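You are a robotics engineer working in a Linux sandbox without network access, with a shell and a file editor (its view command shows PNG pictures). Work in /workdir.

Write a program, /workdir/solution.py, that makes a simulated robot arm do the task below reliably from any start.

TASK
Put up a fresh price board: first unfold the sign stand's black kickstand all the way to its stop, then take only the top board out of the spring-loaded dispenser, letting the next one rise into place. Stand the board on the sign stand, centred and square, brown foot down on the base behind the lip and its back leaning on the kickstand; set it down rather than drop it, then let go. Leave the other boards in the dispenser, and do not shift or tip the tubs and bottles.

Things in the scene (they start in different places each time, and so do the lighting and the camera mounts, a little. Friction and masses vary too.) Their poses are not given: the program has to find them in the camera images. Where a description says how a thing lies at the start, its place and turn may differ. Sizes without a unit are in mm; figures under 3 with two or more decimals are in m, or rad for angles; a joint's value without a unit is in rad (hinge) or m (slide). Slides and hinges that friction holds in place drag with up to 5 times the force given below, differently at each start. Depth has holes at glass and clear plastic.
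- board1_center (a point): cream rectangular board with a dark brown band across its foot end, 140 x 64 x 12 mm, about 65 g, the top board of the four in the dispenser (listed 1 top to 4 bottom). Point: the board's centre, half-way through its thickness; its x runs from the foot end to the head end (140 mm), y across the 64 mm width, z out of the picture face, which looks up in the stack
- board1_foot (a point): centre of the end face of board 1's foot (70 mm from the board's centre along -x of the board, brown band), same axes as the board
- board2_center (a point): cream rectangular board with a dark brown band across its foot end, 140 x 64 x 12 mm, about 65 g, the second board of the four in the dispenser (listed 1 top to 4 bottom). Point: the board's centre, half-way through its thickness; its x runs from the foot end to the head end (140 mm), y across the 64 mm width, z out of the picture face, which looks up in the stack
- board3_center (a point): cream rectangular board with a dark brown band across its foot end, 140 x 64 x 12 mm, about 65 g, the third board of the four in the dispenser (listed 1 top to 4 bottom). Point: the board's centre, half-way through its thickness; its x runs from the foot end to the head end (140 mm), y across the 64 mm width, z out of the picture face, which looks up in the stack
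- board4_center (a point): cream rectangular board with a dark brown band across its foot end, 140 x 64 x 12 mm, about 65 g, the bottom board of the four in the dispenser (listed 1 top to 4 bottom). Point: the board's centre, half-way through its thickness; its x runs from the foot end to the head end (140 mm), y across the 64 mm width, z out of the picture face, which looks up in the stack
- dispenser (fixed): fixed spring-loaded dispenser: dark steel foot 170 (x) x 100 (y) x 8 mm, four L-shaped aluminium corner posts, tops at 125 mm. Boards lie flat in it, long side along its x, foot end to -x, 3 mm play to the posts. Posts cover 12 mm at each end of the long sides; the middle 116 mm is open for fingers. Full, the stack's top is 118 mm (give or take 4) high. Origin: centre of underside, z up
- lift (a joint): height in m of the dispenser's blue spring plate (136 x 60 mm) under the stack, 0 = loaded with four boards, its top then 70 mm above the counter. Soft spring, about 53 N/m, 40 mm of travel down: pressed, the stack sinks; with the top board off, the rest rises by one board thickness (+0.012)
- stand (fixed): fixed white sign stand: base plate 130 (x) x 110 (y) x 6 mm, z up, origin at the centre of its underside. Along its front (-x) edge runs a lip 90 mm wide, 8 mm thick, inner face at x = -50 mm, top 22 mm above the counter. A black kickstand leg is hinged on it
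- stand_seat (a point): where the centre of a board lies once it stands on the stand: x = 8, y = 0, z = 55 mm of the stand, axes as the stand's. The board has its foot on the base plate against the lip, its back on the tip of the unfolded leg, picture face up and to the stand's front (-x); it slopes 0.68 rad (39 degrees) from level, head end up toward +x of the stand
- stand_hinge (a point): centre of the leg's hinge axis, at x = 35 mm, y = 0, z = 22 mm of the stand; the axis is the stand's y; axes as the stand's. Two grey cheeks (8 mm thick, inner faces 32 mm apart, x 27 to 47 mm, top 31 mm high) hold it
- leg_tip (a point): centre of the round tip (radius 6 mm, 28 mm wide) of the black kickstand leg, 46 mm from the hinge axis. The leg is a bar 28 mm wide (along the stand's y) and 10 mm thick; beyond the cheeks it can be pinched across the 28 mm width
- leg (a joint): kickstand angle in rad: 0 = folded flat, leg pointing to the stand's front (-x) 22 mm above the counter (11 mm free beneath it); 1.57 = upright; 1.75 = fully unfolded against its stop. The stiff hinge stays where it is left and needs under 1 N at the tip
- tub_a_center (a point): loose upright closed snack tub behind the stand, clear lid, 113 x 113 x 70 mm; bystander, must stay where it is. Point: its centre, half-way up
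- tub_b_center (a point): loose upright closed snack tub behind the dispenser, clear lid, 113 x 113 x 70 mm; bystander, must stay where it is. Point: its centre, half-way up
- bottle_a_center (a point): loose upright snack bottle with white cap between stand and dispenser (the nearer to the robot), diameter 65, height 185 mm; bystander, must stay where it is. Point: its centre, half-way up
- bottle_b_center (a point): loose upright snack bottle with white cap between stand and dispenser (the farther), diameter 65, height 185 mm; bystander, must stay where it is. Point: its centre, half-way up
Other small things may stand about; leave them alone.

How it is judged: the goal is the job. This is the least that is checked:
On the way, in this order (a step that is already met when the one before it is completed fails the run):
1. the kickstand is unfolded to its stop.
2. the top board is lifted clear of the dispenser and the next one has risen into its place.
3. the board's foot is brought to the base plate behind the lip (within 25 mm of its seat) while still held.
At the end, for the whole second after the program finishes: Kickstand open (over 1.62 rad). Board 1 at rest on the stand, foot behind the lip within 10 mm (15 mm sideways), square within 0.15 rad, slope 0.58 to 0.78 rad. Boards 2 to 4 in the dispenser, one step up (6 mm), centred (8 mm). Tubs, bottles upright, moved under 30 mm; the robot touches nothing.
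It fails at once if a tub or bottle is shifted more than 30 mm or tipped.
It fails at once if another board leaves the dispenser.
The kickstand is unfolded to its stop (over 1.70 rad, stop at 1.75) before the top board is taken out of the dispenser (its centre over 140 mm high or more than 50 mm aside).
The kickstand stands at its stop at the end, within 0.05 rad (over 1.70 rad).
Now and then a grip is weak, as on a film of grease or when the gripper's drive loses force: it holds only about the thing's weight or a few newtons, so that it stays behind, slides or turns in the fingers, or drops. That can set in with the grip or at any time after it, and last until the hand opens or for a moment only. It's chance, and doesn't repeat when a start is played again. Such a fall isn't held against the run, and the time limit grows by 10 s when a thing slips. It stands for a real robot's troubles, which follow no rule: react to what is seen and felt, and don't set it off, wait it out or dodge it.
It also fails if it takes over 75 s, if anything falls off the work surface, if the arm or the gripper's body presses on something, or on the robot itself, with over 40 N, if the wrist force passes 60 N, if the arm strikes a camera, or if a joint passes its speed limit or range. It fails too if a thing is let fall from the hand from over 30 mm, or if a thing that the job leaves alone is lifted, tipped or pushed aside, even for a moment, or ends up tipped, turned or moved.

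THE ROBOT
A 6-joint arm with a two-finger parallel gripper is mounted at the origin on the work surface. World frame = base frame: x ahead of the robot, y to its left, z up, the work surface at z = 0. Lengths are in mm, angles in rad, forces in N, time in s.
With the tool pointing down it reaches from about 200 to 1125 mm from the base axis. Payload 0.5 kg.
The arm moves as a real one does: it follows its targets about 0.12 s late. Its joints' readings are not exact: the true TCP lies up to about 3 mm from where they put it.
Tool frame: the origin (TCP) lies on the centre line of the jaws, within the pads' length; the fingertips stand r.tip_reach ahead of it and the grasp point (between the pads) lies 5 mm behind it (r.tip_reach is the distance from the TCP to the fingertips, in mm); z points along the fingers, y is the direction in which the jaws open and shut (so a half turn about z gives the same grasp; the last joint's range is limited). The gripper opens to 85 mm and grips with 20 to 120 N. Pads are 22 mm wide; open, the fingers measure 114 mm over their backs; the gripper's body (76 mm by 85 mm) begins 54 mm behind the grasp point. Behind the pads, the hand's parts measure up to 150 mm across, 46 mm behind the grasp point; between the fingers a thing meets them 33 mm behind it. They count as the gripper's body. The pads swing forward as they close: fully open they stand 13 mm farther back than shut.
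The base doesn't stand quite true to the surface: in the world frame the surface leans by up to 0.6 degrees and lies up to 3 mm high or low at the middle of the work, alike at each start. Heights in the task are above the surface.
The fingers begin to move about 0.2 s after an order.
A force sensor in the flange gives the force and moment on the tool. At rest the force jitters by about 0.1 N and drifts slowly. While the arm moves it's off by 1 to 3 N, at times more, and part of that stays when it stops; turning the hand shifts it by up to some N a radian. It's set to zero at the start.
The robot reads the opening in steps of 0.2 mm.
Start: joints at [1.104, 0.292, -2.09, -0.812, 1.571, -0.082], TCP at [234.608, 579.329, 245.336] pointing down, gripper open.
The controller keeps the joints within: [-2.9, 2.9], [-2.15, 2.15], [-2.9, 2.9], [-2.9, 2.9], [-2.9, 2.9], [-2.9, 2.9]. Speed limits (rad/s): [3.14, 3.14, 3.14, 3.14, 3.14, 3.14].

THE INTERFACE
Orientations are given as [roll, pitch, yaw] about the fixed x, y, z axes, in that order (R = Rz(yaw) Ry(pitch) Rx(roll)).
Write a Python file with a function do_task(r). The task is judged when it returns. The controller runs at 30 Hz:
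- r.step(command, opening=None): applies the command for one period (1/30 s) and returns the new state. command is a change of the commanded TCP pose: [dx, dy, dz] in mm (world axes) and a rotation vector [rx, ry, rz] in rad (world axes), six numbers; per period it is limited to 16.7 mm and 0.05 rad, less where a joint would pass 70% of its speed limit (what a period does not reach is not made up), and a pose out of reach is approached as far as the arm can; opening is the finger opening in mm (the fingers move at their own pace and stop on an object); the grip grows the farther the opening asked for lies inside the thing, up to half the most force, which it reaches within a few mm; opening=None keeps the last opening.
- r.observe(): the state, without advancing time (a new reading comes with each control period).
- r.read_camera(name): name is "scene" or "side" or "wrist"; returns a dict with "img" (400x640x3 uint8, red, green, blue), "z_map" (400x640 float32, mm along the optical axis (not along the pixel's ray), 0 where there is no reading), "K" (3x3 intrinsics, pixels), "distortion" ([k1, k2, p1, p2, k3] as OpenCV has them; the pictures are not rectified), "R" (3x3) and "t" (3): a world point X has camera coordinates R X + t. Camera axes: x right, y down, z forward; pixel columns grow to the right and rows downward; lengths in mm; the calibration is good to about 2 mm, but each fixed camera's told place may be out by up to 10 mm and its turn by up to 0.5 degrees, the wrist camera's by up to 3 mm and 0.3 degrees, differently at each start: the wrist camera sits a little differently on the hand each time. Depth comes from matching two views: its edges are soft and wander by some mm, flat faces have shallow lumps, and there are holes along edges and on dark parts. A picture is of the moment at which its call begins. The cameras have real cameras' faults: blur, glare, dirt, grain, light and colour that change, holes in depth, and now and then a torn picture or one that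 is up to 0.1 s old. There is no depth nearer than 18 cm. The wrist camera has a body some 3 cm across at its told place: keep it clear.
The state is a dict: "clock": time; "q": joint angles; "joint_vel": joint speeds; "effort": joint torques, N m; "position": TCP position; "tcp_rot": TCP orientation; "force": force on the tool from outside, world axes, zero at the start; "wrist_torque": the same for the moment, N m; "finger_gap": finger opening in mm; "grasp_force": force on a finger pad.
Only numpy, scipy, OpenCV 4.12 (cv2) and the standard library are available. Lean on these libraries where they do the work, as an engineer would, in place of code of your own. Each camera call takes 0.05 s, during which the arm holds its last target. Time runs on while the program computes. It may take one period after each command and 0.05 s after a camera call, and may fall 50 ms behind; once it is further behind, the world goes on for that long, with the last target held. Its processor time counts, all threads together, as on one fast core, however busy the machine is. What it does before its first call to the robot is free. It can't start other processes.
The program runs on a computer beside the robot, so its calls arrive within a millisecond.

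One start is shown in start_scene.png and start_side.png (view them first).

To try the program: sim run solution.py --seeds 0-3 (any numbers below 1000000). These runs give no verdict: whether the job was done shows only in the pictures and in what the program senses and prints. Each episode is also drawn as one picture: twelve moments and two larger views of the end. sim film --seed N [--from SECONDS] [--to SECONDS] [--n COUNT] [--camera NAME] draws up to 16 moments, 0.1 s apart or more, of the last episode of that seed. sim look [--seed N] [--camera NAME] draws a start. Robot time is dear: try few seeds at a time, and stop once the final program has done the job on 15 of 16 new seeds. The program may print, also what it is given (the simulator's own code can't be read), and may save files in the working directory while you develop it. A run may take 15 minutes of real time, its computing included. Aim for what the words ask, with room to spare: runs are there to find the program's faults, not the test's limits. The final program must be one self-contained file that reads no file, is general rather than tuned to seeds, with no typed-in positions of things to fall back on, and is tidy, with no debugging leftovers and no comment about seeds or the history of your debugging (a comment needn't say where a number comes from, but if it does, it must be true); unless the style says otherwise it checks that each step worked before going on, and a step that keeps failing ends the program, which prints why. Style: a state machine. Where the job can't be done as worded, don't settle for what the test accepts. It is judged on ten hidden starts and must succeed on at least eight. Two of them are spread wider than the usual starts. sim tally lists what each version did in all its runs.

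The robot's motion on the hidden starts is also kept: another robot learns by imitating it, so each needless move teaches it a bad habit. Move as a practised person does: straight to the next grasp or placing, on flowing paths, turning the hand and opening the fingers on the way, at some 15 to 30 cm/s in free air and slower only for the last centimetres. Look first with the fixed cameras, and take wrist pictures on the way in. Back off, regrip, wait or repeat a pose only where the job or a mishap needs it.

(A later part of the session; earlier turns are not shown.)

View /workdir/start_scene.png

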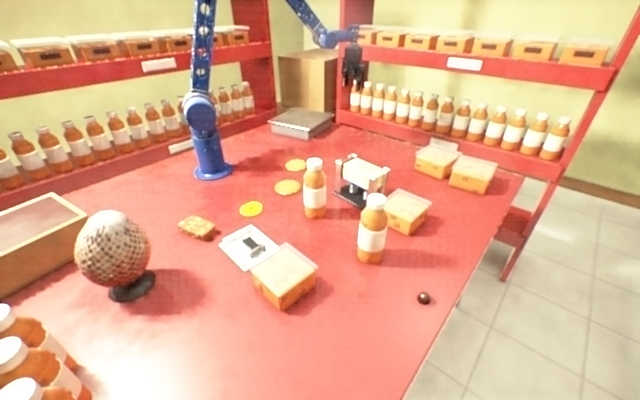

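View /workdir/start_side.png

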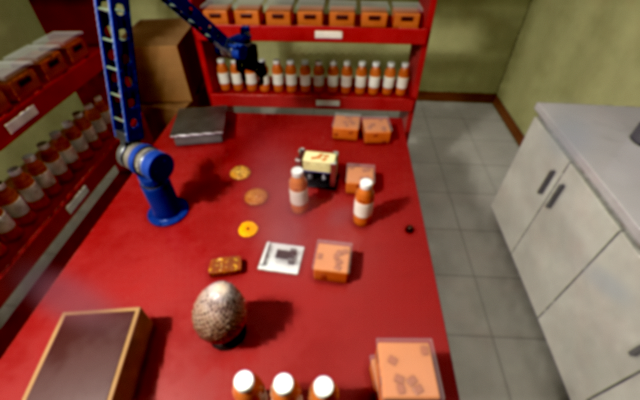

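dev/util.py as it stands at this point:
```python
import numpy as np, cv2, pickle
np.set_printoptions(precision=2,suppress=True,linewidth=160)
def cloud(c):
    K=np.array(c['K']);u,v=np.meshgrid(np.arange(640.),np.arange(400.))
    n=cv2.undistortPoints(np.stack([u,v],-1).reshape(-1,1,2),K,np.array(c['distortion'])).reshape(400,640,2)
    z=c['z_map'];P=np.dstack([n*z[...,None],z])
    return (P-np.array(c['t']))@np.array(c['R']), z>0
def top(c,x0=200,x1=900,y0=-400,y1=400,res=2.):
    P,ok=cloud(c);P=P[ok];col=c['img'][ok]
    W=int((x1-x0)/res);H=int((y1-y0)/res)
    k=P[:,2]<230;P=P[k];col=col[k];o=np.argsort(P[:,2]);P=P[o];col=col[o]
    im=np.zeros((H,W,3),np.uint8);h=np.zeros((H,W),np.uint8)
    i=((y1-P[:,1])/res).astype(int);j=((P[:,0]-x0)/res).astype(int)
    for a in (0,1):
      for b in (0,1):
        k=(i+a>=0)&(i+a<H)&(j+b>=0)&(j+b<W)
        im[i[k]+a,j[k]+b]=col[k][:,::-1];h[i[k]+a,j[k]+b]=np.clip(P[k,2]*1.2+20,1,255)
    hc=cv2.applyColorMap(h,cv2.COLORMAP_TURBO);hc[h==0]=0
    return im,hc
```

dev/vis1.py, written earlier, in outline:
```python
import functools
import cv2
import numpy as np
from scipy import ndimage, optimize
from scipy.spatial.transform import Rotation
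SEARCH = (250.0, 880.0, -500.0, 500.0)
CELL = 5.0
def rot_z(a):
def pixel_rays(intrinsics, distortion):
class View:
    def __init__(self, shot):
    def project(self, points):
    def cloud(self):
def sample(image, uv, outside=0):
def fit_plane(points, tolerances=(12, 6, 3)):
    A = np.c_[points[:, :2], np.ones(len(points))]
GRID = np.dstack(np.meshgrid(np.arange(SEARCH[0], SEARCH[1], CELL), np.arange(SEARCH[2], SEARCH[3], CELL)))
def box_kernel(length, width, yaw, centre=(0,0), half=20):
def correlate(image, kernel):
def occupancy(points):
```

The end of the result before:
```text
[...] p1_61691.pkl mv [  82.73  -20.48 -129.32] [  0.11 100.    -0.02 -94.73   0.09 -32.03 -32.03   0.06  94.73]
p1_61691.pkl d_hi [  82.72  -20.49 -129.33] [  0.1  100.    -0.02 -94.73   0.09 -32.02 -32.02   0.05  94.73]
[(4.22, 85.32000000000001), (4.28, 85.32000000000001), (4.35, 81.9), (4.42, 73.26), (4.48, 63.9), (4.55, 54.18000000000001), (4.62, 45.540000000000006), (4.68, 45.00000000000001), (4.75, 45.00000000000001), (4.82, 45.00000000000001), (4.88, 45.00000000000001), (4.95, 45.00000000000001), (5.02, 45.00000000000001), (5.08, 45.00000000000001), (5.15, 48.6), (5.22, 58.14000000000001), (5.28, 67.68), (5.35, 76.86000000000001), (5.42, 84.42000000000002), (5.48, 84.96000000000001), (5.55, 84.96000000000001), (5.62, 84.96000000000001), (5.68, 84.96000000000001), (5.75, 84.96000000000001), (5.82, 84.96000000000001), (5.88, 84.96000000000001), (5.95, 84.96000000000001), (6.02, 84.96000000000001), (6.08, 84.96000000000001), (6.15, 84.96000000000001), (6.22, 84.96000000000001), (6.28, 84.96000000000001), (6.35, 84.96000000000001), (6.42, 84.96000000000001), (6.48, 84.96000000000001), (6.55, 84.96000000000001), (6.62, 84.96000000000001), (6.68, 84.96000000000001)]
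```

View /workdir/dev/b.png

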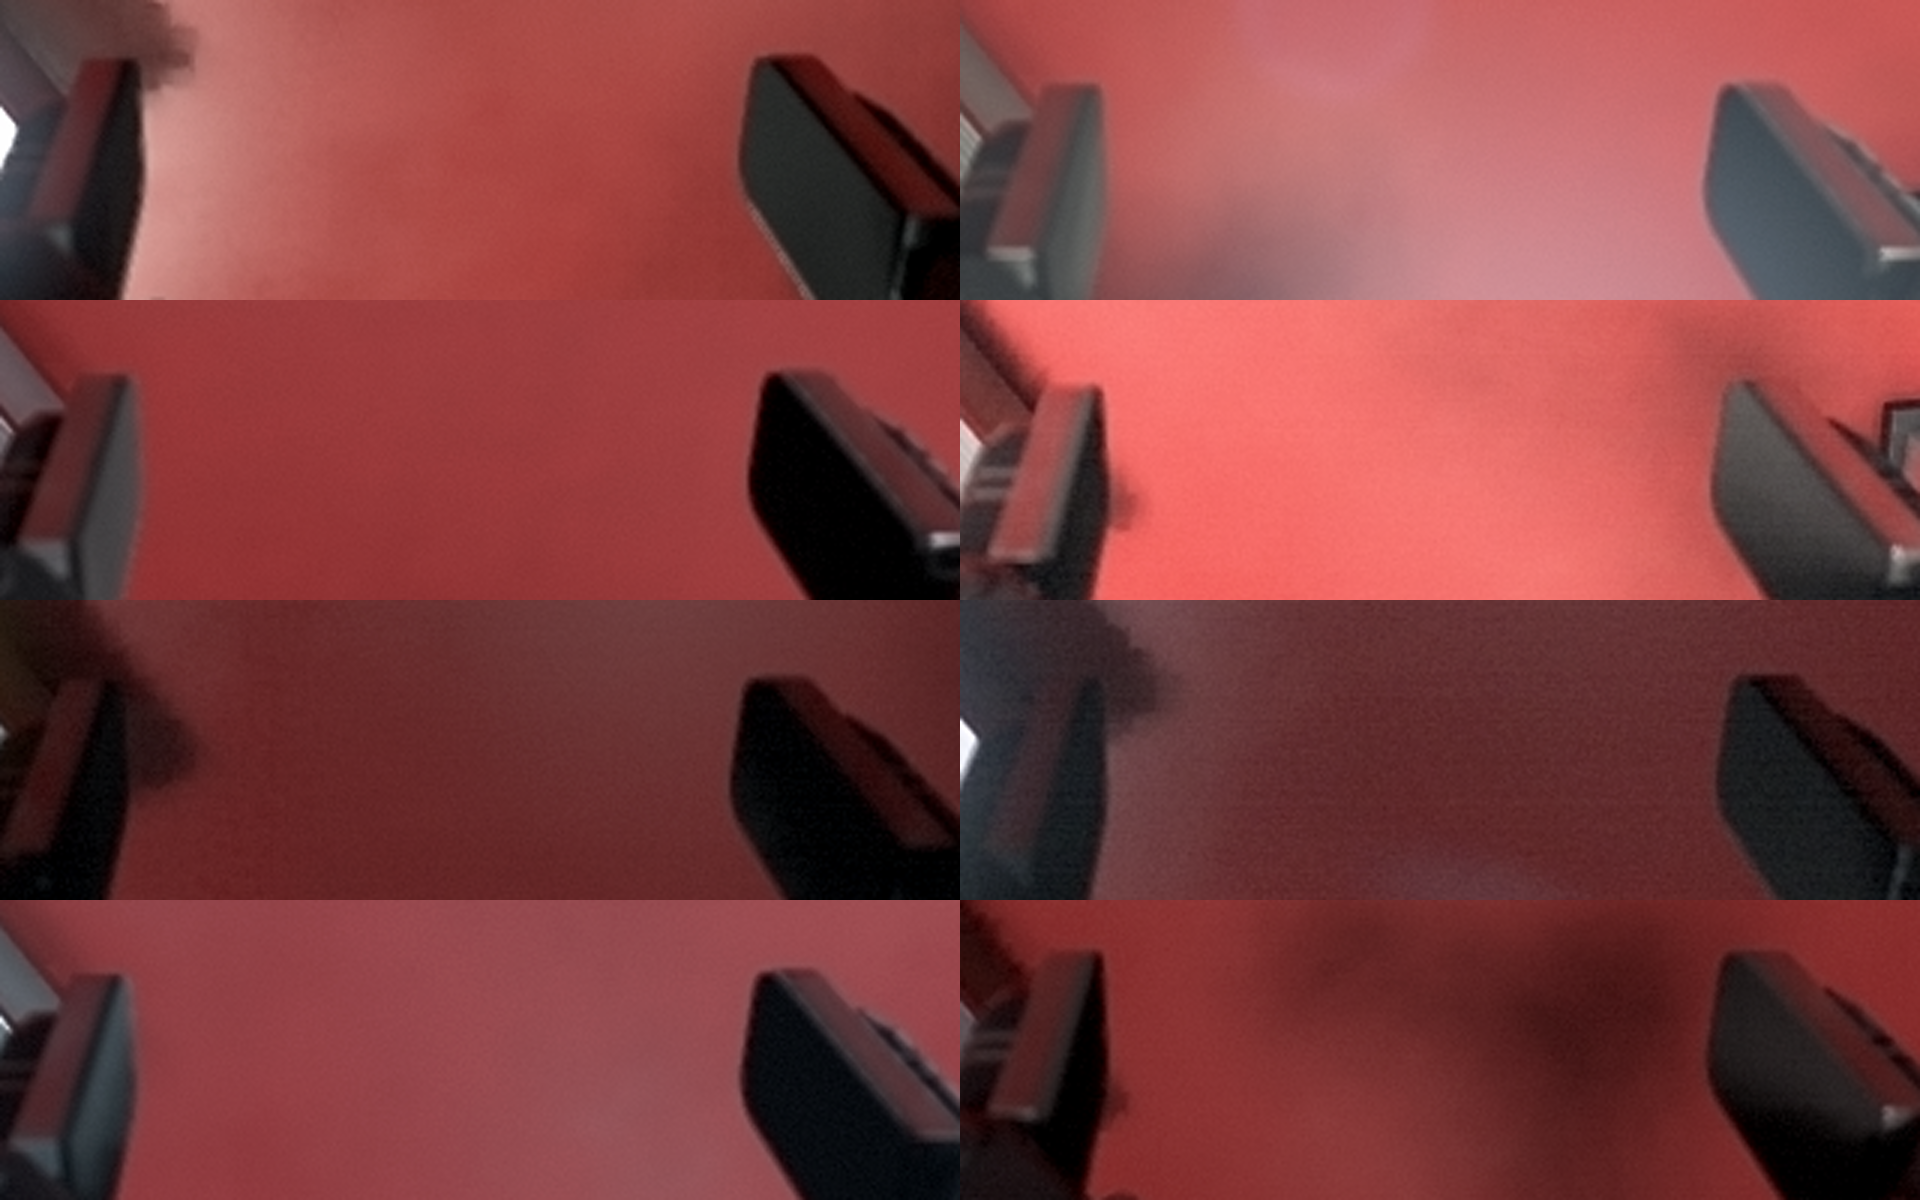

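```bash
cd /workdir/dev; python3 -c "
from util import *
import glob
A=[];B=[]
for f in sorted(glob.glob('p1_*.pkl')):
    sh,pics,log=pickle.load(open(f,'rb'))
    for p,s in log:
        q=s['q'];x,y,z=s['position']
        A.append([np.sin(q[1]),np.sin(q[1]-q[2]),1,np.cos(q[1]),np.cos(q[1]-q[2]),1]);B.append([x*np.cos(q[0])+y*np.sin(q[0]),z,-x*np.sin(q[0])+y*np.cos(q[0])])
A=np.array(A);B=np.array(B)
print(np.linalg.lstsq(A[:,:3],B[:,0])[0],np.linalg.lstsq(A[:,3:],B[:,1])[0],B[:,2].mean())
sh,pics,log=pickle.load(open('p1_41637.pkl','rb'))
im=np.zeros((900,1800,3),np.uint8)
for k in ('scene','side'):
    P,ok=cloud(sh[k]);col=sh[k]['img'][ok][:,::-1];P=P[ok]
    c,s=np.cos(1.104),np.sin(1.104);r=P[:,0]*c+P[:,1]*s;l=-P[:,0]*s+P[:,1]*c
    m=(abs(l)<150)&(r>-100)&(r<720)&(P[:,2]>60)
    for a,b,cc in zip(r[m],P[m,2],col[m]): cv2.circle(im,(int(a+100),int(880-b)),2,tuple(int(v) for v in cc*0.7+70),-1)
    m&=P[:,2]>300
    for a,b,cc in zip(r[m],l[m],col[m]): cv2.circle(im,(int(a+1000),int(200-b)),2,tuple(int(v) for v in cc*0.7+70),-1)
    m=(P[:,0]>150)&(P[:,0]<500)&(P[:,1]<-250)&(P[:,1]>-520)&(P[:,2]>100)
    print(P[m].min(0),P[m].max(0),P[m][P[m,2]>P[m,2].max()-15].mean(0))
for i in range(0,1800,100): cv2.line(im,(i,0),(i,900),(50,50,50))
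for i in range(80,900,100): cv2.line(im,(0,i),(900,i),(50,50,50))
for i in range(0,500,100): cv2.line(im,(900,i),(1800,i),(50,50,50))
cv2.imwrite('b.png',im)
"; cd ..; sim film --seed 2 --from 5.2 --to 5.3 --n 1 --camera side
```

View /workdir/dev/b.png

```text
[555.8  461.81 145.72] [561.79 461.93  42.88] 51.05377857497795
[ 321.62 -504.06  100.01] [ 410.89 -371.65  209.9 ] [ 367.67 -430.68  201.93]
[ 150.01 -517.89  100.1 ] [ 424.43 -370.07  213.93] [ 375.63 -432.13  206.38]
picture: /workdir/pics/part_0_2.png
```

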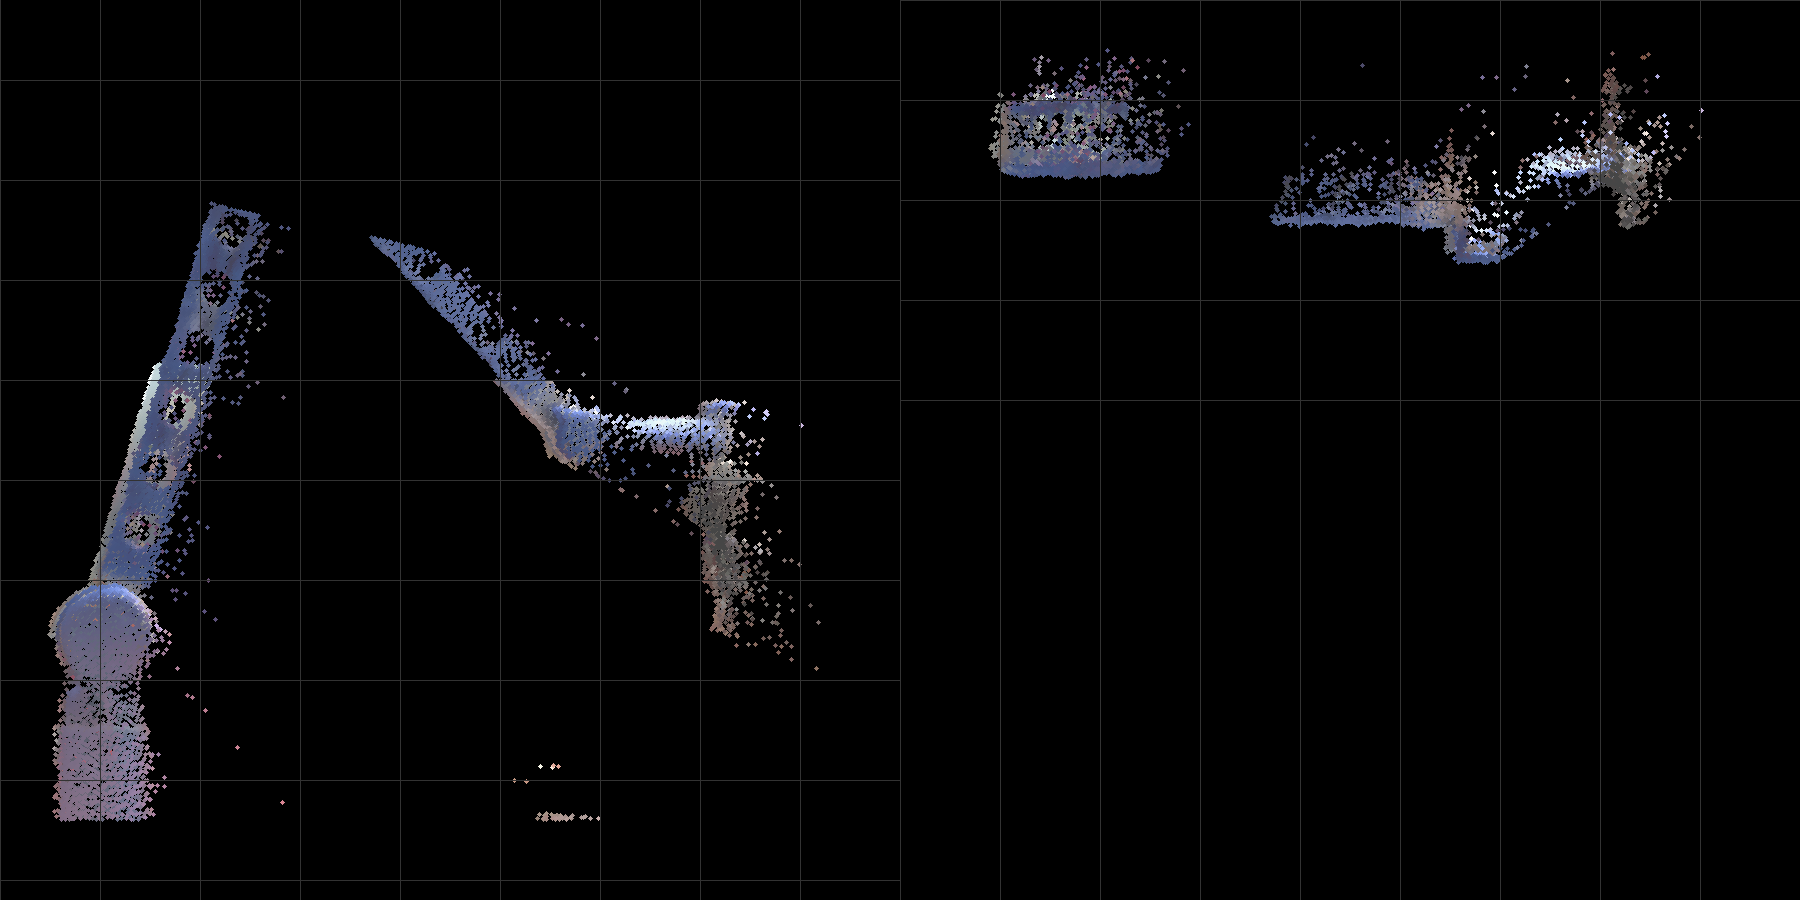

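```bash
cd /workdir/dev; cat > perc.py <<'E'
import functools

import cv2
import numpy as np
from scipy import ndimage
from scipy.optimize import least_squares
from scipy.spatial import cKDTree
from scipy.spatial.transform import Rotation, Slerp

cv2.setNumThreads(1)

# Things (mm, rad). Stand points are in the stand's frame.
BOARD_LENGTH, BOARD_WIDTH, BOARD_THICKNESS = 140.0, 64.0, 12.0
BAND_LENGTH = 16.0
STACK_TOP, POST_TOP = 118.0, 125.0
PLATE_LENGTH, PLATE_WIDTH, PLATE_TOP = 130.0, 110.0, 6.0
HINGE = np.array([35.0, 0.0, 22.0])
LEG_LENGTH, LEG_WIDTH, LEG_STOP = 46.0, 28.0, 1.75
SEAT, SEAT_SLOPE = np.array([8.0, 0.0, 55.0]), 0.68
BOTTLE_HEIGHT, BOTTLE_RADIUS = 185.0, 32.5

# Hand.
FULL_OPENING, PAD_WIDTH, PAD_SWING = 85.0, 22.0, 13.0

# The part of the counter that the fixed cameras search: x from, x to, y from, y to.
SEARCH_AREA = (200.0, 900.0, -540.0, 500.0)
UP = np.array([0.0, 0.0, 1.0])


# ---------------------------------------------------------------- geometry

def pose(position=(0, 0, 0), roll=0.0, pitch=0.0, yaw=0.0):
    """A 4x4 transform."""
    T = np.eye(4)
    T[:3, :3] = Rotation.from_euler("xyz", [roll, pitch, yaw]).as_matrix()
    T[:3, 3] = position
    return T


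def apply(T, points):
    return np.asarray(points) @ T[:3, :3].T + T[:3, 3]


def inverse(T):
    return np.linalg.inv(T)


def heading(T):
    return np.arctan2(T[1, 0], T[0, 0])


def fit_plane(points, tolerances):
    """Frame of the near-level plane that holds most of the points."""
    A = np.c_[points[:, :2], np.ones(len(points))]
    plane = np.array([0.0, 0.0, np.median(points[:, 2])])
    for tolerance in tolerances:
        near = np.abs(points[:, 2] - A @ plane) < tolerance
        plane = np.linalg.lstsq(A[near], points[near, 2], rcond=None)[0]
    return pose((0, 0, plane[2]), np.arctan(plane[1]), -np.arctan(plane[0]))


class Grid:
    """A raster over x and y, for top-down maps."""

    def __init__(self, area, cell):
        self.cell = cell
        self.xy = np.dstack(np.meshgrid(np.arange(area[0], area[1], cell), np.arange(area[2], area[3], cell)))

    @classmethod
    def around(cls, centre, half, cell):
        return cls((centre[0] - half, centre[0] + half + cell / 2, centre[1] - half, centre[1] + half + cell / 2), cell)

    def draw(self, points, values=1.0):
        ij = np.round((points[:, :2] - self.xy[0, 0]) / self.cell).astype(int)
        inside = ((ij >= 0) & (ij < self.xy.shape[1::-1])).all(1)
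        image = np.zeros(self.xy.shape[:2], np.float32)
        image[ij[inside, 1], ij[inside, 0]] = np.broadcast_to(values, len(points))[inside]
        return image

    def peak(self, scores):
        """Layer, place and value of the highest score in a stack of maps."""
        layer, row, column = np.unravel_index(np.argmax(scores), np.shape(scores))
        return layer, self.xy[row, column], scores[layer][row, column]


@functools.lru_cache(maxsize=None)
def box_kernel(cell, length, width, yaw, ahead=0.0):
    """Mask of a rectangle turned by yaw, its centre `ahead` along its own x."""
    xy = Grid.around((0, 0), cell * round(100 / cell), cell).xy @ pose(yaw=yaw)[:2, :2] - (ahead, 0)
    return np.clip(((length / 2, width / 2) - np.abs(xy)) / cell + 0.5, 0, 1).prod(-1).astype(np.float32)


def correlate(image, kernel):
    return cv2.filter2D(image, -1, kernel, borderType=cv2.BORDER_CONSTANT)


# ---------------------------------------------------------------- pictures

@functools.lru_cache(maxsize=None)
def pixel_rays(intrinsics, distortion):
    """Camera-frame rays of every second pixel."""
    pixels = np.dstack(np.meshgrid(np.arange(0, 640.0, 2), np.arange(0, 400.0, 2)))
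    xy = cv2.undistortPoints(pixels.reshape(-1, 1, 2), np.reshape(intrinsics, (3, 3)), np.array(distortion))
    return np.dstack([xy.reshape(pixels.shape), np.ones(pixels.shape[:2])])


def sample(image, pixels, outside=0):
    pixels = pixels.astype(np.float32)
    return cv2.remap(image, pixels[..., 0], pixels[..., 1], cv2.INTER_LINEAR, borderValue=outside)


class View:
    """A picture with its camera; `shift` corrects the camera's told place, in camera axes."""

    def __init__(self, shot, shift=(0, 0, 0)):
        self.image, self.depth = shot["img"], shot["z_map"][::2, ::2]
        self.K, self.distortion = np.array(shot["K"], float), np.array(shot["distortion"], float)
        self.camera = np.eye(4)
        self.camera[:3, :3] = np.transpose(shot["R"])
        self.camera[:3, 3] = self.camera[:3, :3] @ (np.array(shift) - shot["t"])

    @functools.cached_property
    def cloud(self):
        rays = pixel_rays(tuple(self.K.ravel()), tuple(self.distortion))
        return apply(self.camera, rays * self.depth[..., None])

    @functools.cached_property
    def points(self):
        """The cloud without holes and without the smear at depth edges."""
        spread = cv2.morphologyEx(cv2.medianBlur(self.depth, 3), cv2.MORPH_GRADIENT, np.ones((3, 3), np.uint8))
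        return self.cloud[(self.depth > 0) & (spread < 0.04 * self.depth)]

    def project(self, points):
        local = (points - self.camera[:3, 3]) @ self.camera[:3, :3]
        xy = local[..., :2] / np.maximum(local[..., 2:], 1.0)
        r2 = np.minimum((xy ** 2).sum(-1, keepdims=True), 2.0)
        k1, k2, _, _, k3 = self.distortion
        return xy * (1 + r2 * (k1 + r2 * (k2 + r2 * k3))) * self.K.diagonal()[:2] + self.K[:2, 2]


def edge(start, end, dark_side, pieces):
    """A model edge cut into pieces: rows of [start, end, a point on the darker side]."""
    knots = np.linspace(start, end, pieces + 1)
    return np.stack([knots[:-1], knots[1:], knots[:-1] + dark_side], axis=1)


def fit_edges(view, channel, edges, place, sigmas, reaches):
    """Fit parameters so that the model's edges, at place(parameters), fall on edges of the picture.

    `sigmas` says how far from zero each parameter is expected, `reaches` how many pixels each round
    searches. Returns the parameters and the share of the edges that were found where they put them.
    """
    grey = view.image[..., channel].astype(np.float32)
    middles = edges[:, :2].mean(1)
    parameters = np.zeros(len(sigmas))
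    for reach in reaches:
        start, end, dark = view.project(apply(place(parameters), edges)).transpose(1, 0, 2)
        normal = (end - start)[:, ::-1] * (1, -1)
        normal *= (np.sign(((start - dark) * normal).sum(1)) / np.linalg.norm(normal, axis=1))[:, None]
        steps = np.arange(-reach - 2, reach + 2.1, 0.25)
        profiles = np.mean([sample(grey, (start + u * (end - start))[:, None] + steps[:, None] * normal[:, None], np.nan)
                            for u in np.linspace(0.1, 0.9, 5)], axis=0)
        slopes = np.nan_to_num(ndimage.gaussian_filter1d(profiles, 2.5, axis=1, order=1, mode="nearest"))[:, 8:-8] * 4
        targets = view.project(apply(place(parameters), middles)) + steps[8:-8][slopes.argmax(1), None] * normal
        weights = np.clip((slopes.max(1) - 1.5) / 4, 0, 1)

        def misses(p):
            return ((view.project(apply(place(p), middles)) - targets) * normal).sum(1)

        parameters = least_squares(lambda p: np.r_[weights * misses(p), 0.3 * p / sigmas], parameters, x_scale=sigmas,
                                   loss="cauchy", f_scale=max(reach / 6, 0.5), max_nfev=8).x
    return parameters, np.mean((np.abs(misses(parameters)) < 1.0) & (weights > 0.2))


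# ---------------------------------------------------------------- wrist camera

def fingertip_depth(tip_reach, gap):
    """How far the fingertips stand ahead of the TCP: the pads swing back on an arc as they open."""
    return tip_reach - PAD_SWING * (max(gap - 10.0, 0.0) / (FULL_OPENING - 10.0)) ** 2.3


def measure_mount(view, mount, tip, gap):
    """Error of the wrist camera's told place (camera axes), from where the open pads show in its picture."""
    half, outline = PAD_WIDTH / 2, []
    for side in (-1, 1):
        y, into_pad = side * gap / 2, (0, side, 0)
        outline += [edge((-7, y, tip), (7, y, tip), into_pad, 4),
                    edge((-half, y, tip - 5), (-half, y, tip - 22), into_pad, 3),
                    edge((half, y + side * 2, tip), (half, y + side * 6, tip), (-1, 0, 0), 2)]
    return fit_edges(view, 0, np.vstack(outline), lambda p: view.camera @ pose(-p) @ inverse(mount),
                     np.full(3, 3.0), (9, 4, 2))


def counter_frame(view):
    points = view.points[::7]
    return fit_plane(points[np.abs(points[:, 2]) < 20], (6, 3, 1.5, 1.0))


def stand_relief(cell, yaw):
    """Heights of the stand seen from above, cut off at the height of its lip."""
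    return PLATE_TOP * box_kernel(cell, PLATE_LENGTH, PLATE_WIDTH, yaw) + (HINGE[2] - PLATE_TOP) * (
        box_kernel(cell, 8, 90, yaw, -54) + box_kernel(cell, 40, LEG_WIDTH, yaw, 15) + box_kernel(cell, 12, 48, yaw, 41))


def locate_stand(view, guess):
    """The stand's frame from a wrist picture, or None."""
    counter = counter_frame(view)
    points = apply(inverse(counter), view.points)
    points = points[points[:, 2] < 45]
    grid = Grid.around(guess[:2, 3], 130, 4.0)
    heights, seen = grid.draw(points, np.clip(points[:, 2], 0, HINGE[2])), grid.draw(points)

    def match(yaw):
        relief = stand_relief(grid.cell, yaw)
        return (2 * correlate(heights, relief) - correlate(seen, relief ** 2)) / (relief ** 2).sum()

    yaws = heading(guess) + np.radians(np.add.outer([0, 90, 180, 270], [-12, 0, 12]).ravel())
    yaws = yaws[grid.peak([match(yaw) for yaw in yaws])[0]] + np.radians([-8, -4, 0, 4, 8])
    best, centre, score = grid.peak([match(yaw) for yaw in yaws])
    if score < 0.4:
        return None
    rough = counter @ pose((*centre, 0), yaw=yaws[best])
    x, y, z = PLATE_LENGTH / 2, PLATE_WIDTH / 2, PLATE_TOP
    outline = np.vstack([edge((-x + 4, y, z), (x - 4, y, z), (0, 1, 0), 10),
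                         edge((-x + 4, -y, z), (x - 4, -y, z), (0, -1, 0), 10),
                         edge((x, 4 - y, z), (x, y - 4, z), (1, 0, 0), 10)])

    def place(p):
        return rough @ pose((p[0], p[1], 0), yaw=p[2])

    parameters, found = fit_edges(view, 1, outline, place, np.array([4, 4, 0.06]), (8, 3))
    DBG.update(score=score, found=found, par=parameters)
    return place(parameters) if found > 0.5 else rough


def leg_tip(angle, radius=LEG_LENGTH):
    return HINGE + radius * np.array([-np.cos(angle), 0, np.sin(angle)])


def measure_leg(view, stand):
    """The leg's angle from a wrist picture, or None."""
    points = apply(inverse(stand), view.points) - HINGE
    reach = np.hypot(points[:, 0], points[:, 2])
    points = points[(np.abs(points[:, 1]) < 11) & (points[:, 2] > -6) & (reach > 22) & (reach < 56)]
    if len(points) < 15:
        return None
    angles = np.arange(-0.1, 2.0, 0.01)
    along = np.outer(points[:, 0], -np.cos(angles)) + np.outer(points[:, 2], np.sin(angles))
    across = np.outer(points[:, 0], np.sin(angles)) + np.outer(points[:, 2], np.cos(angles))
    from_bar = np.hypot(along - np.clip(along, 0, LEG_LENGTH), across) - 5
    from_tip = np.hypot(along - LEG_LENGTH, across) - 6
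    cost = np.minimum(np.abs(np.minimum(from_bar, from_tip)), 4).mean(0)
    # A face fits from either side; the leg lies behind it as the camera sees it.
    eye = apply(inverse(stand), view.camera[:3, 3]) - HINGE
    facing = np.sign(eye[0] * np.sin(angles) + eye[2] * np.cos(angles))
    cost += np.mean((across * facing < -3) & (along < LEG_LENGTH - 6), axis=0)
    DBG.update(legcost=cost.min(), n=len(points))
    return angles[cost.argmin()] if cost.min() < 2.5 else None


def board_outline():
    """Edges of the cream part of a board's picture face; the origin is the centre of that face."""
    x, y, band = BOARD_LENGTH / 2, BOARD_WIDTH / 2, BAND_LENGTH - BOARD_LENGTH / 2
    return np.vstack([edge((band + 3, y, 0), (x - 14, y, 0), (0, 1, 0), 9),
                      edge((band + 3, -y, 0), (x - 14, -y, 0), (0, -1, 0), 9),
                      edge((x, 8 - y, 0), (x, y - 8, 0), (1, 0, 0), 5),
                      edge((band, 8 - y, 0), (band, y - 8, 0), (-1, 0, 0), 5)])


def locate_board(view, plane, yaws):
    """Frame of a board's upper face lying in `plane` near its origin, x toward the head, or None."""
    points = apply(inverse(plane), view.points)
    grid = Grid.around((0, 0), 130, 4.0)
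    level, lower = grid.draw(points[np.abs(points[:, 2]) < 2.5]), grid.draw(points[points[:, 2] < -5])

    def match(yaw):
        face = box_kernel(grid.cell, BOARD_LENGTH, BOARD_WIDTH, yaw)
        rim = box_kernel(grid.cell, BOARD_LENGTH + 24, BOARD_WIDTH + 24, yaw) - face
        return correlate(level, face - 0.5 * rim) / face.sum()

    yaws = yaws[grid.peak([match(yaw) for yaw in yaws])[0]] + np.radians([-6, -3, 0, 3, 6])
    best, centre, score = grid.peak([match(yaw) for yaw in yaws])
    if score < 0.45:
        return None
    rough = plane @ pose((*centre, 0), yaw=yaws[best])
    local = apply(inverse(rough), view.points)
    rough = rough @ fit_plane(local[(np.abs(local) < (55, 25, 4)).all(1)], (3, 1.5))
    end = np.dstack([*np.meshgrid(np.linspace(59, 65, 3), np.linspace(-20, 20, 7)), np.zeros((7, 3))])
    head, foot = (np.median(sample(view.image, view.project(apply(rough, end * sign)))[..., 1]) for sign in (1, -1))
    if head < foot:
        rough = rough @ pose(yaw=np.pi)

    def place(p):
        return rough @ pose((p[0], p[1], 0), yaw=p[2])

    parameters, found = fit_edges(view, 1, board_outline(), place, np.array([4, 4, 0.06]), (9, 3))
    DBG.update(score=score, found=found, par=parameters, hf=(head, foot))
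    return place(parameters) if found > 0.5 else None


def locate_top_board(view, guess):
    """Frame of the upper face of the stack's top board, or None."""
    points = apply(inverse(guess), view.points)
    points = points[(np.abs(points) < (60, 35, 30)).all(1)]
    if len(points) < 200:
        return None
    return locate_board(view, guess @ fit_plane(points, (8, 4, 2)), np.radians([-24, -12, 0, 12, 24]))

DBG = {}
E
cat > t1.py <<'E'
from util import *
from perc import *
import vis1,glob,time
mount=np.eye(4);mount[:3,3]=[82.72,-20.48,-129.32]
ims=[]
def draw(v,T,ed,im):
    for a,b,_ in v.project(apply(T,ed)): cv2.line(im,tuple(((a+.5)*2*16-8).astype(int)),tuple(((b+.5)*2*16-8).astype(int)),(0,255,0),1,cv2.LINE_AA,4)
for f in sorted(glob.glob('p1_*.pkl')):
    sh,pics,log=pickle.load(open(f,'rb'))
    c,dd,b,pl=vis1.survey([vis1.View(sh['scene']),vis1.View(sh['side'])])
    if c[0,0]>760:c=c[1:]
    s=pics[-1][2];mount=inverse(pose(s['position'],*s['tcp_rot']))@View(pics[-1][1]).camera
    print(f)
    for t,w,s in [('start',sh['wrist'],log[0][1])]+pics:
        t0=time.process_time();v=View(w);m,fo=measure_mount(v,mount,fingertip_depth(14,s['finger_gap']),s['finger_gap']);t1=time.process_time()
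        o=f'  {t:8}{m} {fo:.2f} {t1-t0:.3f} '
        if t[:2] in('s_','mv'):
            S=locate_stand(v,pose((*c[0,:2],0),yaw=c[0,2]));a=measure_leg(v,S);o+=f"{S[:3,3]} {heading(S):.3f} n{S[:2,2]*100} leg {a:.2f} {DBG['legcost']:.2f} sc {DBG['score']:.2f} {DBG['found']:.2f} {DBG['par']}"
        if t=='d_hi':
            B=locate_top_board(v,pose((*dd[:2],118),yaw=dd[2]));o+=f"{B[:3,3]} {heading(B):.3f} n{B[:2,2]*100} h {apply(inverse(counter_frame(v)),B[:3,3])[2]:.1f} sc {DBG['score']:.2f} {DBG['found']:.2f} {DBG['par']} {DBG['hf']}"
            im=cv2.resize(w['img'][...,::-1],None,fx=2,fy=2);draw(v,B,board_outline(),im);ims.append(im[100:600,540:880])
        print(o,f'{time.process_time()-t1:.3f}')
cv2.imwrite('b.png',np.vstack([np.hstack(ims[:4]),np.hstack(ims[4:])]))
E
python3 t1.py
```

View /workdir/dev/b.png

```text
p1_33260.pkl
  start   [-0.02 -0.22 -2.02] 0.89 0.011  0.000
  s_early [-0.08 -0.07 -1.79] 0.72 0.009 [ 554.62 -133.18   -0.66] -0.194 n[1.05 0.8 ] leg 0.38 0.57 sc 0.93 1.00 [-1.11 -1.42 -0.  ] 0.047
  s_hi    [-0.09 -0.17 -1.7 ] 0.83 0.010 [ 554.43 -133.14   -0.66] -0.195 n[1.05 0.8 ] leg 0.39 0.60 sc 0.90 1.00 [-1.3  -1.42 -0.  ] 0.035
  mv      [-0.09 -0.14 -1.79] 0.83 0.011 [ 554.61 -133.16   -0.69] -0.195 n[1.04 0.81] leg 0.39 0.59 sc 0.94 1.00 [-1.13 -1.41 -0.  ] 0.036
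  s_lo    [-0.02 -0.25 -1.4 ] 0.83 0.009 [ 554.95 -132.81   -0.82] -0.195 n[1.05 0.82] leg 0.38 0.55 sc 0.95 1.00 [-0.85 -0.99 -0.  ] 0.037
  d_hi    [-0.14  0.02 -1.65] 0.72 0.010 [680.44 201.04 116.42] -0.250 n[0.7  0.96] h 119.4 sc 0.93 0.82 [-0.18  1.71  0.01] (np.float64(224.0), np.float64(81.0)) 0.028
p1_41637.pkl
  start   [-0.51 -3.6  -0.9 ] 0.67 0.010  0.000
  s_early [-0.47 -3.58 -0.8 ] 0.78 0.009 [ 528.37 -287.54    1.16] -0.272 n[1.13 1.18] leg 0.30 0.60 sc 0.92 1.00 [ 2.68 -0.89 -0.01] 0.035
  s_hi    [-0.49 -3.54 -0.73] 0.83 0.010 [ 528.28 -287.58    1.14] -0.271 n[1.15 1.16] leg 0.31 0.61 sc 0.92 1.00 [ 2.61 -0.96 -0.01] 0.038
  mv      [-0.49 -3.6  -0.73] 0.83 0.010 [ 528.31 -287.47    1.18] -0.271 n[1.12 1.19] leg 0.30 0.60 sc 0.95 1.00 [-1.25 -1.88 -0.01] 0.038
  s_lo    [-0.41 -3.67 -0.52] 0.83 0.010 [ 528.76 -286.87    1.42] -0.271 n[1.12 1.18] leg 0.31 0.54 sc 0.96 1.00 [-0.97 -1.18 -0.01] 0.039
  d_hi    [-0.51 -3.58 -0.84] 0.83 0.010 [414.27 261.65 117.07] -0.253 n[0.58 1.19] h 117.8 sc 0.94 0.93 [ 2.16 -1.43  0.01] (np.float64(217.0), np.float64(64.0)) 0.031
p1_43420.pkl
  start   [ 0.1  -1.66  2.08] 0.78 0.011  0.000
  s_early [-0.14 -1.35  1.64] 0.72 0.010 [598.47 152.77   1.01] -0.208 n[0.75 0.64] leg 0.32 0.59 sc 0.96 1.00 [ 0.53 -0.13 -0.02] 0.036
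  s_hi    [-0.14 -1.68  1.7 ] 0.83 0.010 [598.14 152.91   1.02] -0.207 n[0.77 0.65] leg 0.33 0.60 sc 0.92 1.00 [ 0.17 -0.05 -0.01] 0.036
  mv      [-0.12 -1.69  1.69] 0.78 0.009 [598.15 152.9    1.05] -0.207 n[0.77 0.65] leg 0.32 0.61 sc 0.93 1.00 [ 0.19 -0.06 -0.01] 0.036
  s_lo    [-0.12 -1.75  2.06] 0.78 0.010 [598.3  153.08   0.99] -0.207 n[0.77 0.64] leg 0.33 0.54 sc 0.98 1.00 [ 0.3   0.15 -0.01] 0.036
  d_hi    [-0.12 -1.79  1.88] 0.78 0.009 [ 594.23 -262.32  119.88] 0.053 n[1.23 0.83] h 116.9 sc 0.93 0.82 [ 1.21 -0.39  0.  ] (np.float64(197.0), np.float64(50.0)) 0.027
p1_46230.pkl
  start   [-0.93 -2.68  0.48] 0.67 0.012  0.000
  s_early [-0.94 -3.24  0.64] 0.83 0.010 [ 509.04 -109.7     2.75] 0.135 n[1.04 0.59] leg 0.16 0.61 sc 0.87 0.77 [ 2.22  0.99 -0.01] 0.047
  s_hi    [-0.95 -3.2   0.57] 0.83 0.010 [ 508.81 -109.24    2.8 ] 0.136 n[1.04 0.57] leg 0.16 0.65 sc 0.86 1.00 [ 2.06  1.48 -0.  ] 0.039
  mv      [-0.91 -3.28  0.68] 0.89 0.010 [ 508.93 -109.31    2.75] 0.136 n[1.05 0.57] leg 0.16 0.62 sc 0.88 1.00 [ 2.17  1.4  -0.  ] 0.037
  s_lo    [-0.86 -3.18  0.97] 0.72 0.009 [ 509.34 -109.2     2.6 ] 0.136 n[1.03 0.57] leg 0.16 0.56 sc 0.90 1.00 [ 2.59  1.46 -0.  ] 0.038
  d_hi    [-0.95 -3.07  0.41] 0.72 0.011 [457.82 290.81 119.07] -0.289 n[0.54 0.4 ] h 117.6 sc 0.85 0.79 [-0.32  2.22 -0.03] (np.float64(245.0), np.float64(122.0)) 0.028
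p1_57331.pkl
  start   [ 1.89 -1.2   0.65] 0.78 0.011  0.000
  s_early [ 2.07 -2.87  0.12] 0.83 0.010 [472.05 164.95   0.87] -0.061 n[0.79 0.8 ] leg 0.42 0.59 sc 0.89 0.83 [-0.06  1.96  0.01] 0.045
  s_hi    [ 1.99 -2.88  0.05] 0.83 0.011 [471.68 165.38   0.84] -0.054 n[0.81 0.81] leg 0.42 0.62 sc 0.86 1.00 [-0.18 -1.63  0.02] 0.039
  mv      [ 2.08 -2.9   0.18] 0.78 0.011 [471.74 165.45   0.87] -0.055 n[0.78 0.8 ] leg 0.43 0.56 sc 0.88 1.00 [-0.13 -1.56  0.01] 0.038
  s_lo    [ 2.09 -3.02  0.37] 0.83 0.011 [471.91 165.78   0.9 ] -0.054 n[0.84 0.81] leg 0.42 0.55 sc 0.95 1.00 [ 0.02 -1.21  0.02] 0.040
  d_hi    [ 1.94 -2.34  0.63] 0.67 0.012 [ 594.96 -309.85  120.09] 0.277 n[1.08 0.97] h 117.8 sc 0.93 0.82 [-1.52  0.36 -0.04] (np.float64(182.0), np.float64(48.0)) 0.028
p1_57670.pkl
  start   [-1.13  0.08  2.28] 0.78 0.010  0.000
  s_early [-0.94 -2.03  2.  ] 0.78 0.009 [ 634.69 -150.77    4.33] -0.103 n[1.07 0.83] leg 0.44 0.59 sc 0.84 1.00 [ 0.7   0.28 -0.03] 0.039
  s_hi    [-0.94 -2.06  2.12] 0.72 0.010 [ 634.58 -150.76    4.34] -0.102 n[1.08 0.82] leg 0.44 0.61 sc 0.85 1.00 [ 0.58  0.27 -0.03] 0.038
  mv      [-0.94 -2.2   1.99] 0.83 0.011 [ 634.68 -150.77    4.35] -0.102 n[1.08 0.83] leg 0.44 0.62 sc 0.86 1.00 [ 0.69  0.28 -0.03] 0.038
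  s_lo    [-0.89 -2.12  2.52] 0.67 0.012 [ 635.09 -150.52    3.98] -0.102 n[1.08 0.84] leg 0.44 0.53 sc 0.92 1.00 [ 1.08  0.55 -0.03] 0.040
  d_hi    [-1.   -2.13  1.94] 0.83 0.011 [615.4  199.56 119.48] -0.071 n[0.77 0.96] h 116.7 sc 0.94 0.82 [-1.68  1.48 -0.02] (np.float64(224.0), np.float64(134.0)) 0.028
p1_59748.pkl
  start   [ 0.9  -1.43  1.42] 0.78 0.012  0.000
  s_early [ 0.77 -1.93  0.84] 0.72 0.010 [580.75 153.92   1.51] 0.192 n[0.93 1.12] leg 0.43 0.53 sc 0.91 1.00 [-0.4  -1.01  0.  ] 0.050
  s_hi    [ 0.76 -2.01  0.81] 0.72 0.009 [580.49 153.84   1.48] 0.193 n[0.92 1.1 ] leg 0.44 0.61 sc 0.89 1.00 [-0.69 -1.04  0.  ] 0.038
  mv      [ 0.77 -2.    0.84] 0.72 0.011 [580.59 153.9    1.48] 0.194 n[0.93 1.13] leg 0.43 0.55 sc 0.88 1.00 [-0.57 -1.    0.  ] 0.039
  s_lo    [ 0.8  -1.97  1.2 ] 0.83 0.012 [580.92 154.58   1.26] 0.194 n[0.94 1.14] leg 0.43 0.54 sc 0.92 1.00 [-0.12 -0.39  0.  ] 0.040
  d_hi    [ 0.79 -1.59  1.02] 0.67 0.011 [ 530.59 -111.64  119.49] -0.173 n[1.1  0.68] h 116.7 sc 0.94 0.93 [ 1.22  0.91 -0.02] (np.float64(219.0), np.float64(62.0)) 0.029
p1_61691.pkl
  start   [-0.67  0.94 -0.38] 0.83 0.011  0.000
  s_early [-0.7   0.94 -0.18] 0.83 0.011 [650.04 167.34  -0.79] -0.278 n[0.67 0.95] leg 0.39 0.59 sc 0.90 1.00 [ 0.49 -1.58 -0.02] 0.040
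  s_hi    [-0.71  0.91 -0.24] 0.83 0.011 [649.46 167.43  -0.84] -0.277 n[0.68 0.96] leg 0.39 0.63 sc 0.92 1.00 [-0.09 -1.64 -0.02] 0.039
  mv      [-0.69  0.86 -0.24] 0.83 0.011 [649.61 167.52  -0.86] -0.277 n[0.7  0.96] leg 0.40 0.60 sc 0.92 1.00 [ 0.03 -1.52 -0.02] 0.041
  s_lo    [-0.65  0.77  0.  ] 0.83 0.012 [649.68 168.01  -1.15] -0.278 n[0.71 0.96] leg 0.40 0.58 sc 0.94 1.00 [-0.03 -1.03 -0.02] 0.043
  d_hi    [-0.79  0.96  0.15] 0.83 0.011 [ 589.36 -273.03  119.48] -0.129 n[1.07 1.16] h 118.0 sc 0.94 0.82 [ 1.85  0.75 -0.02] (np.float64(162.0), np.float64(44.0)) 0.030
```

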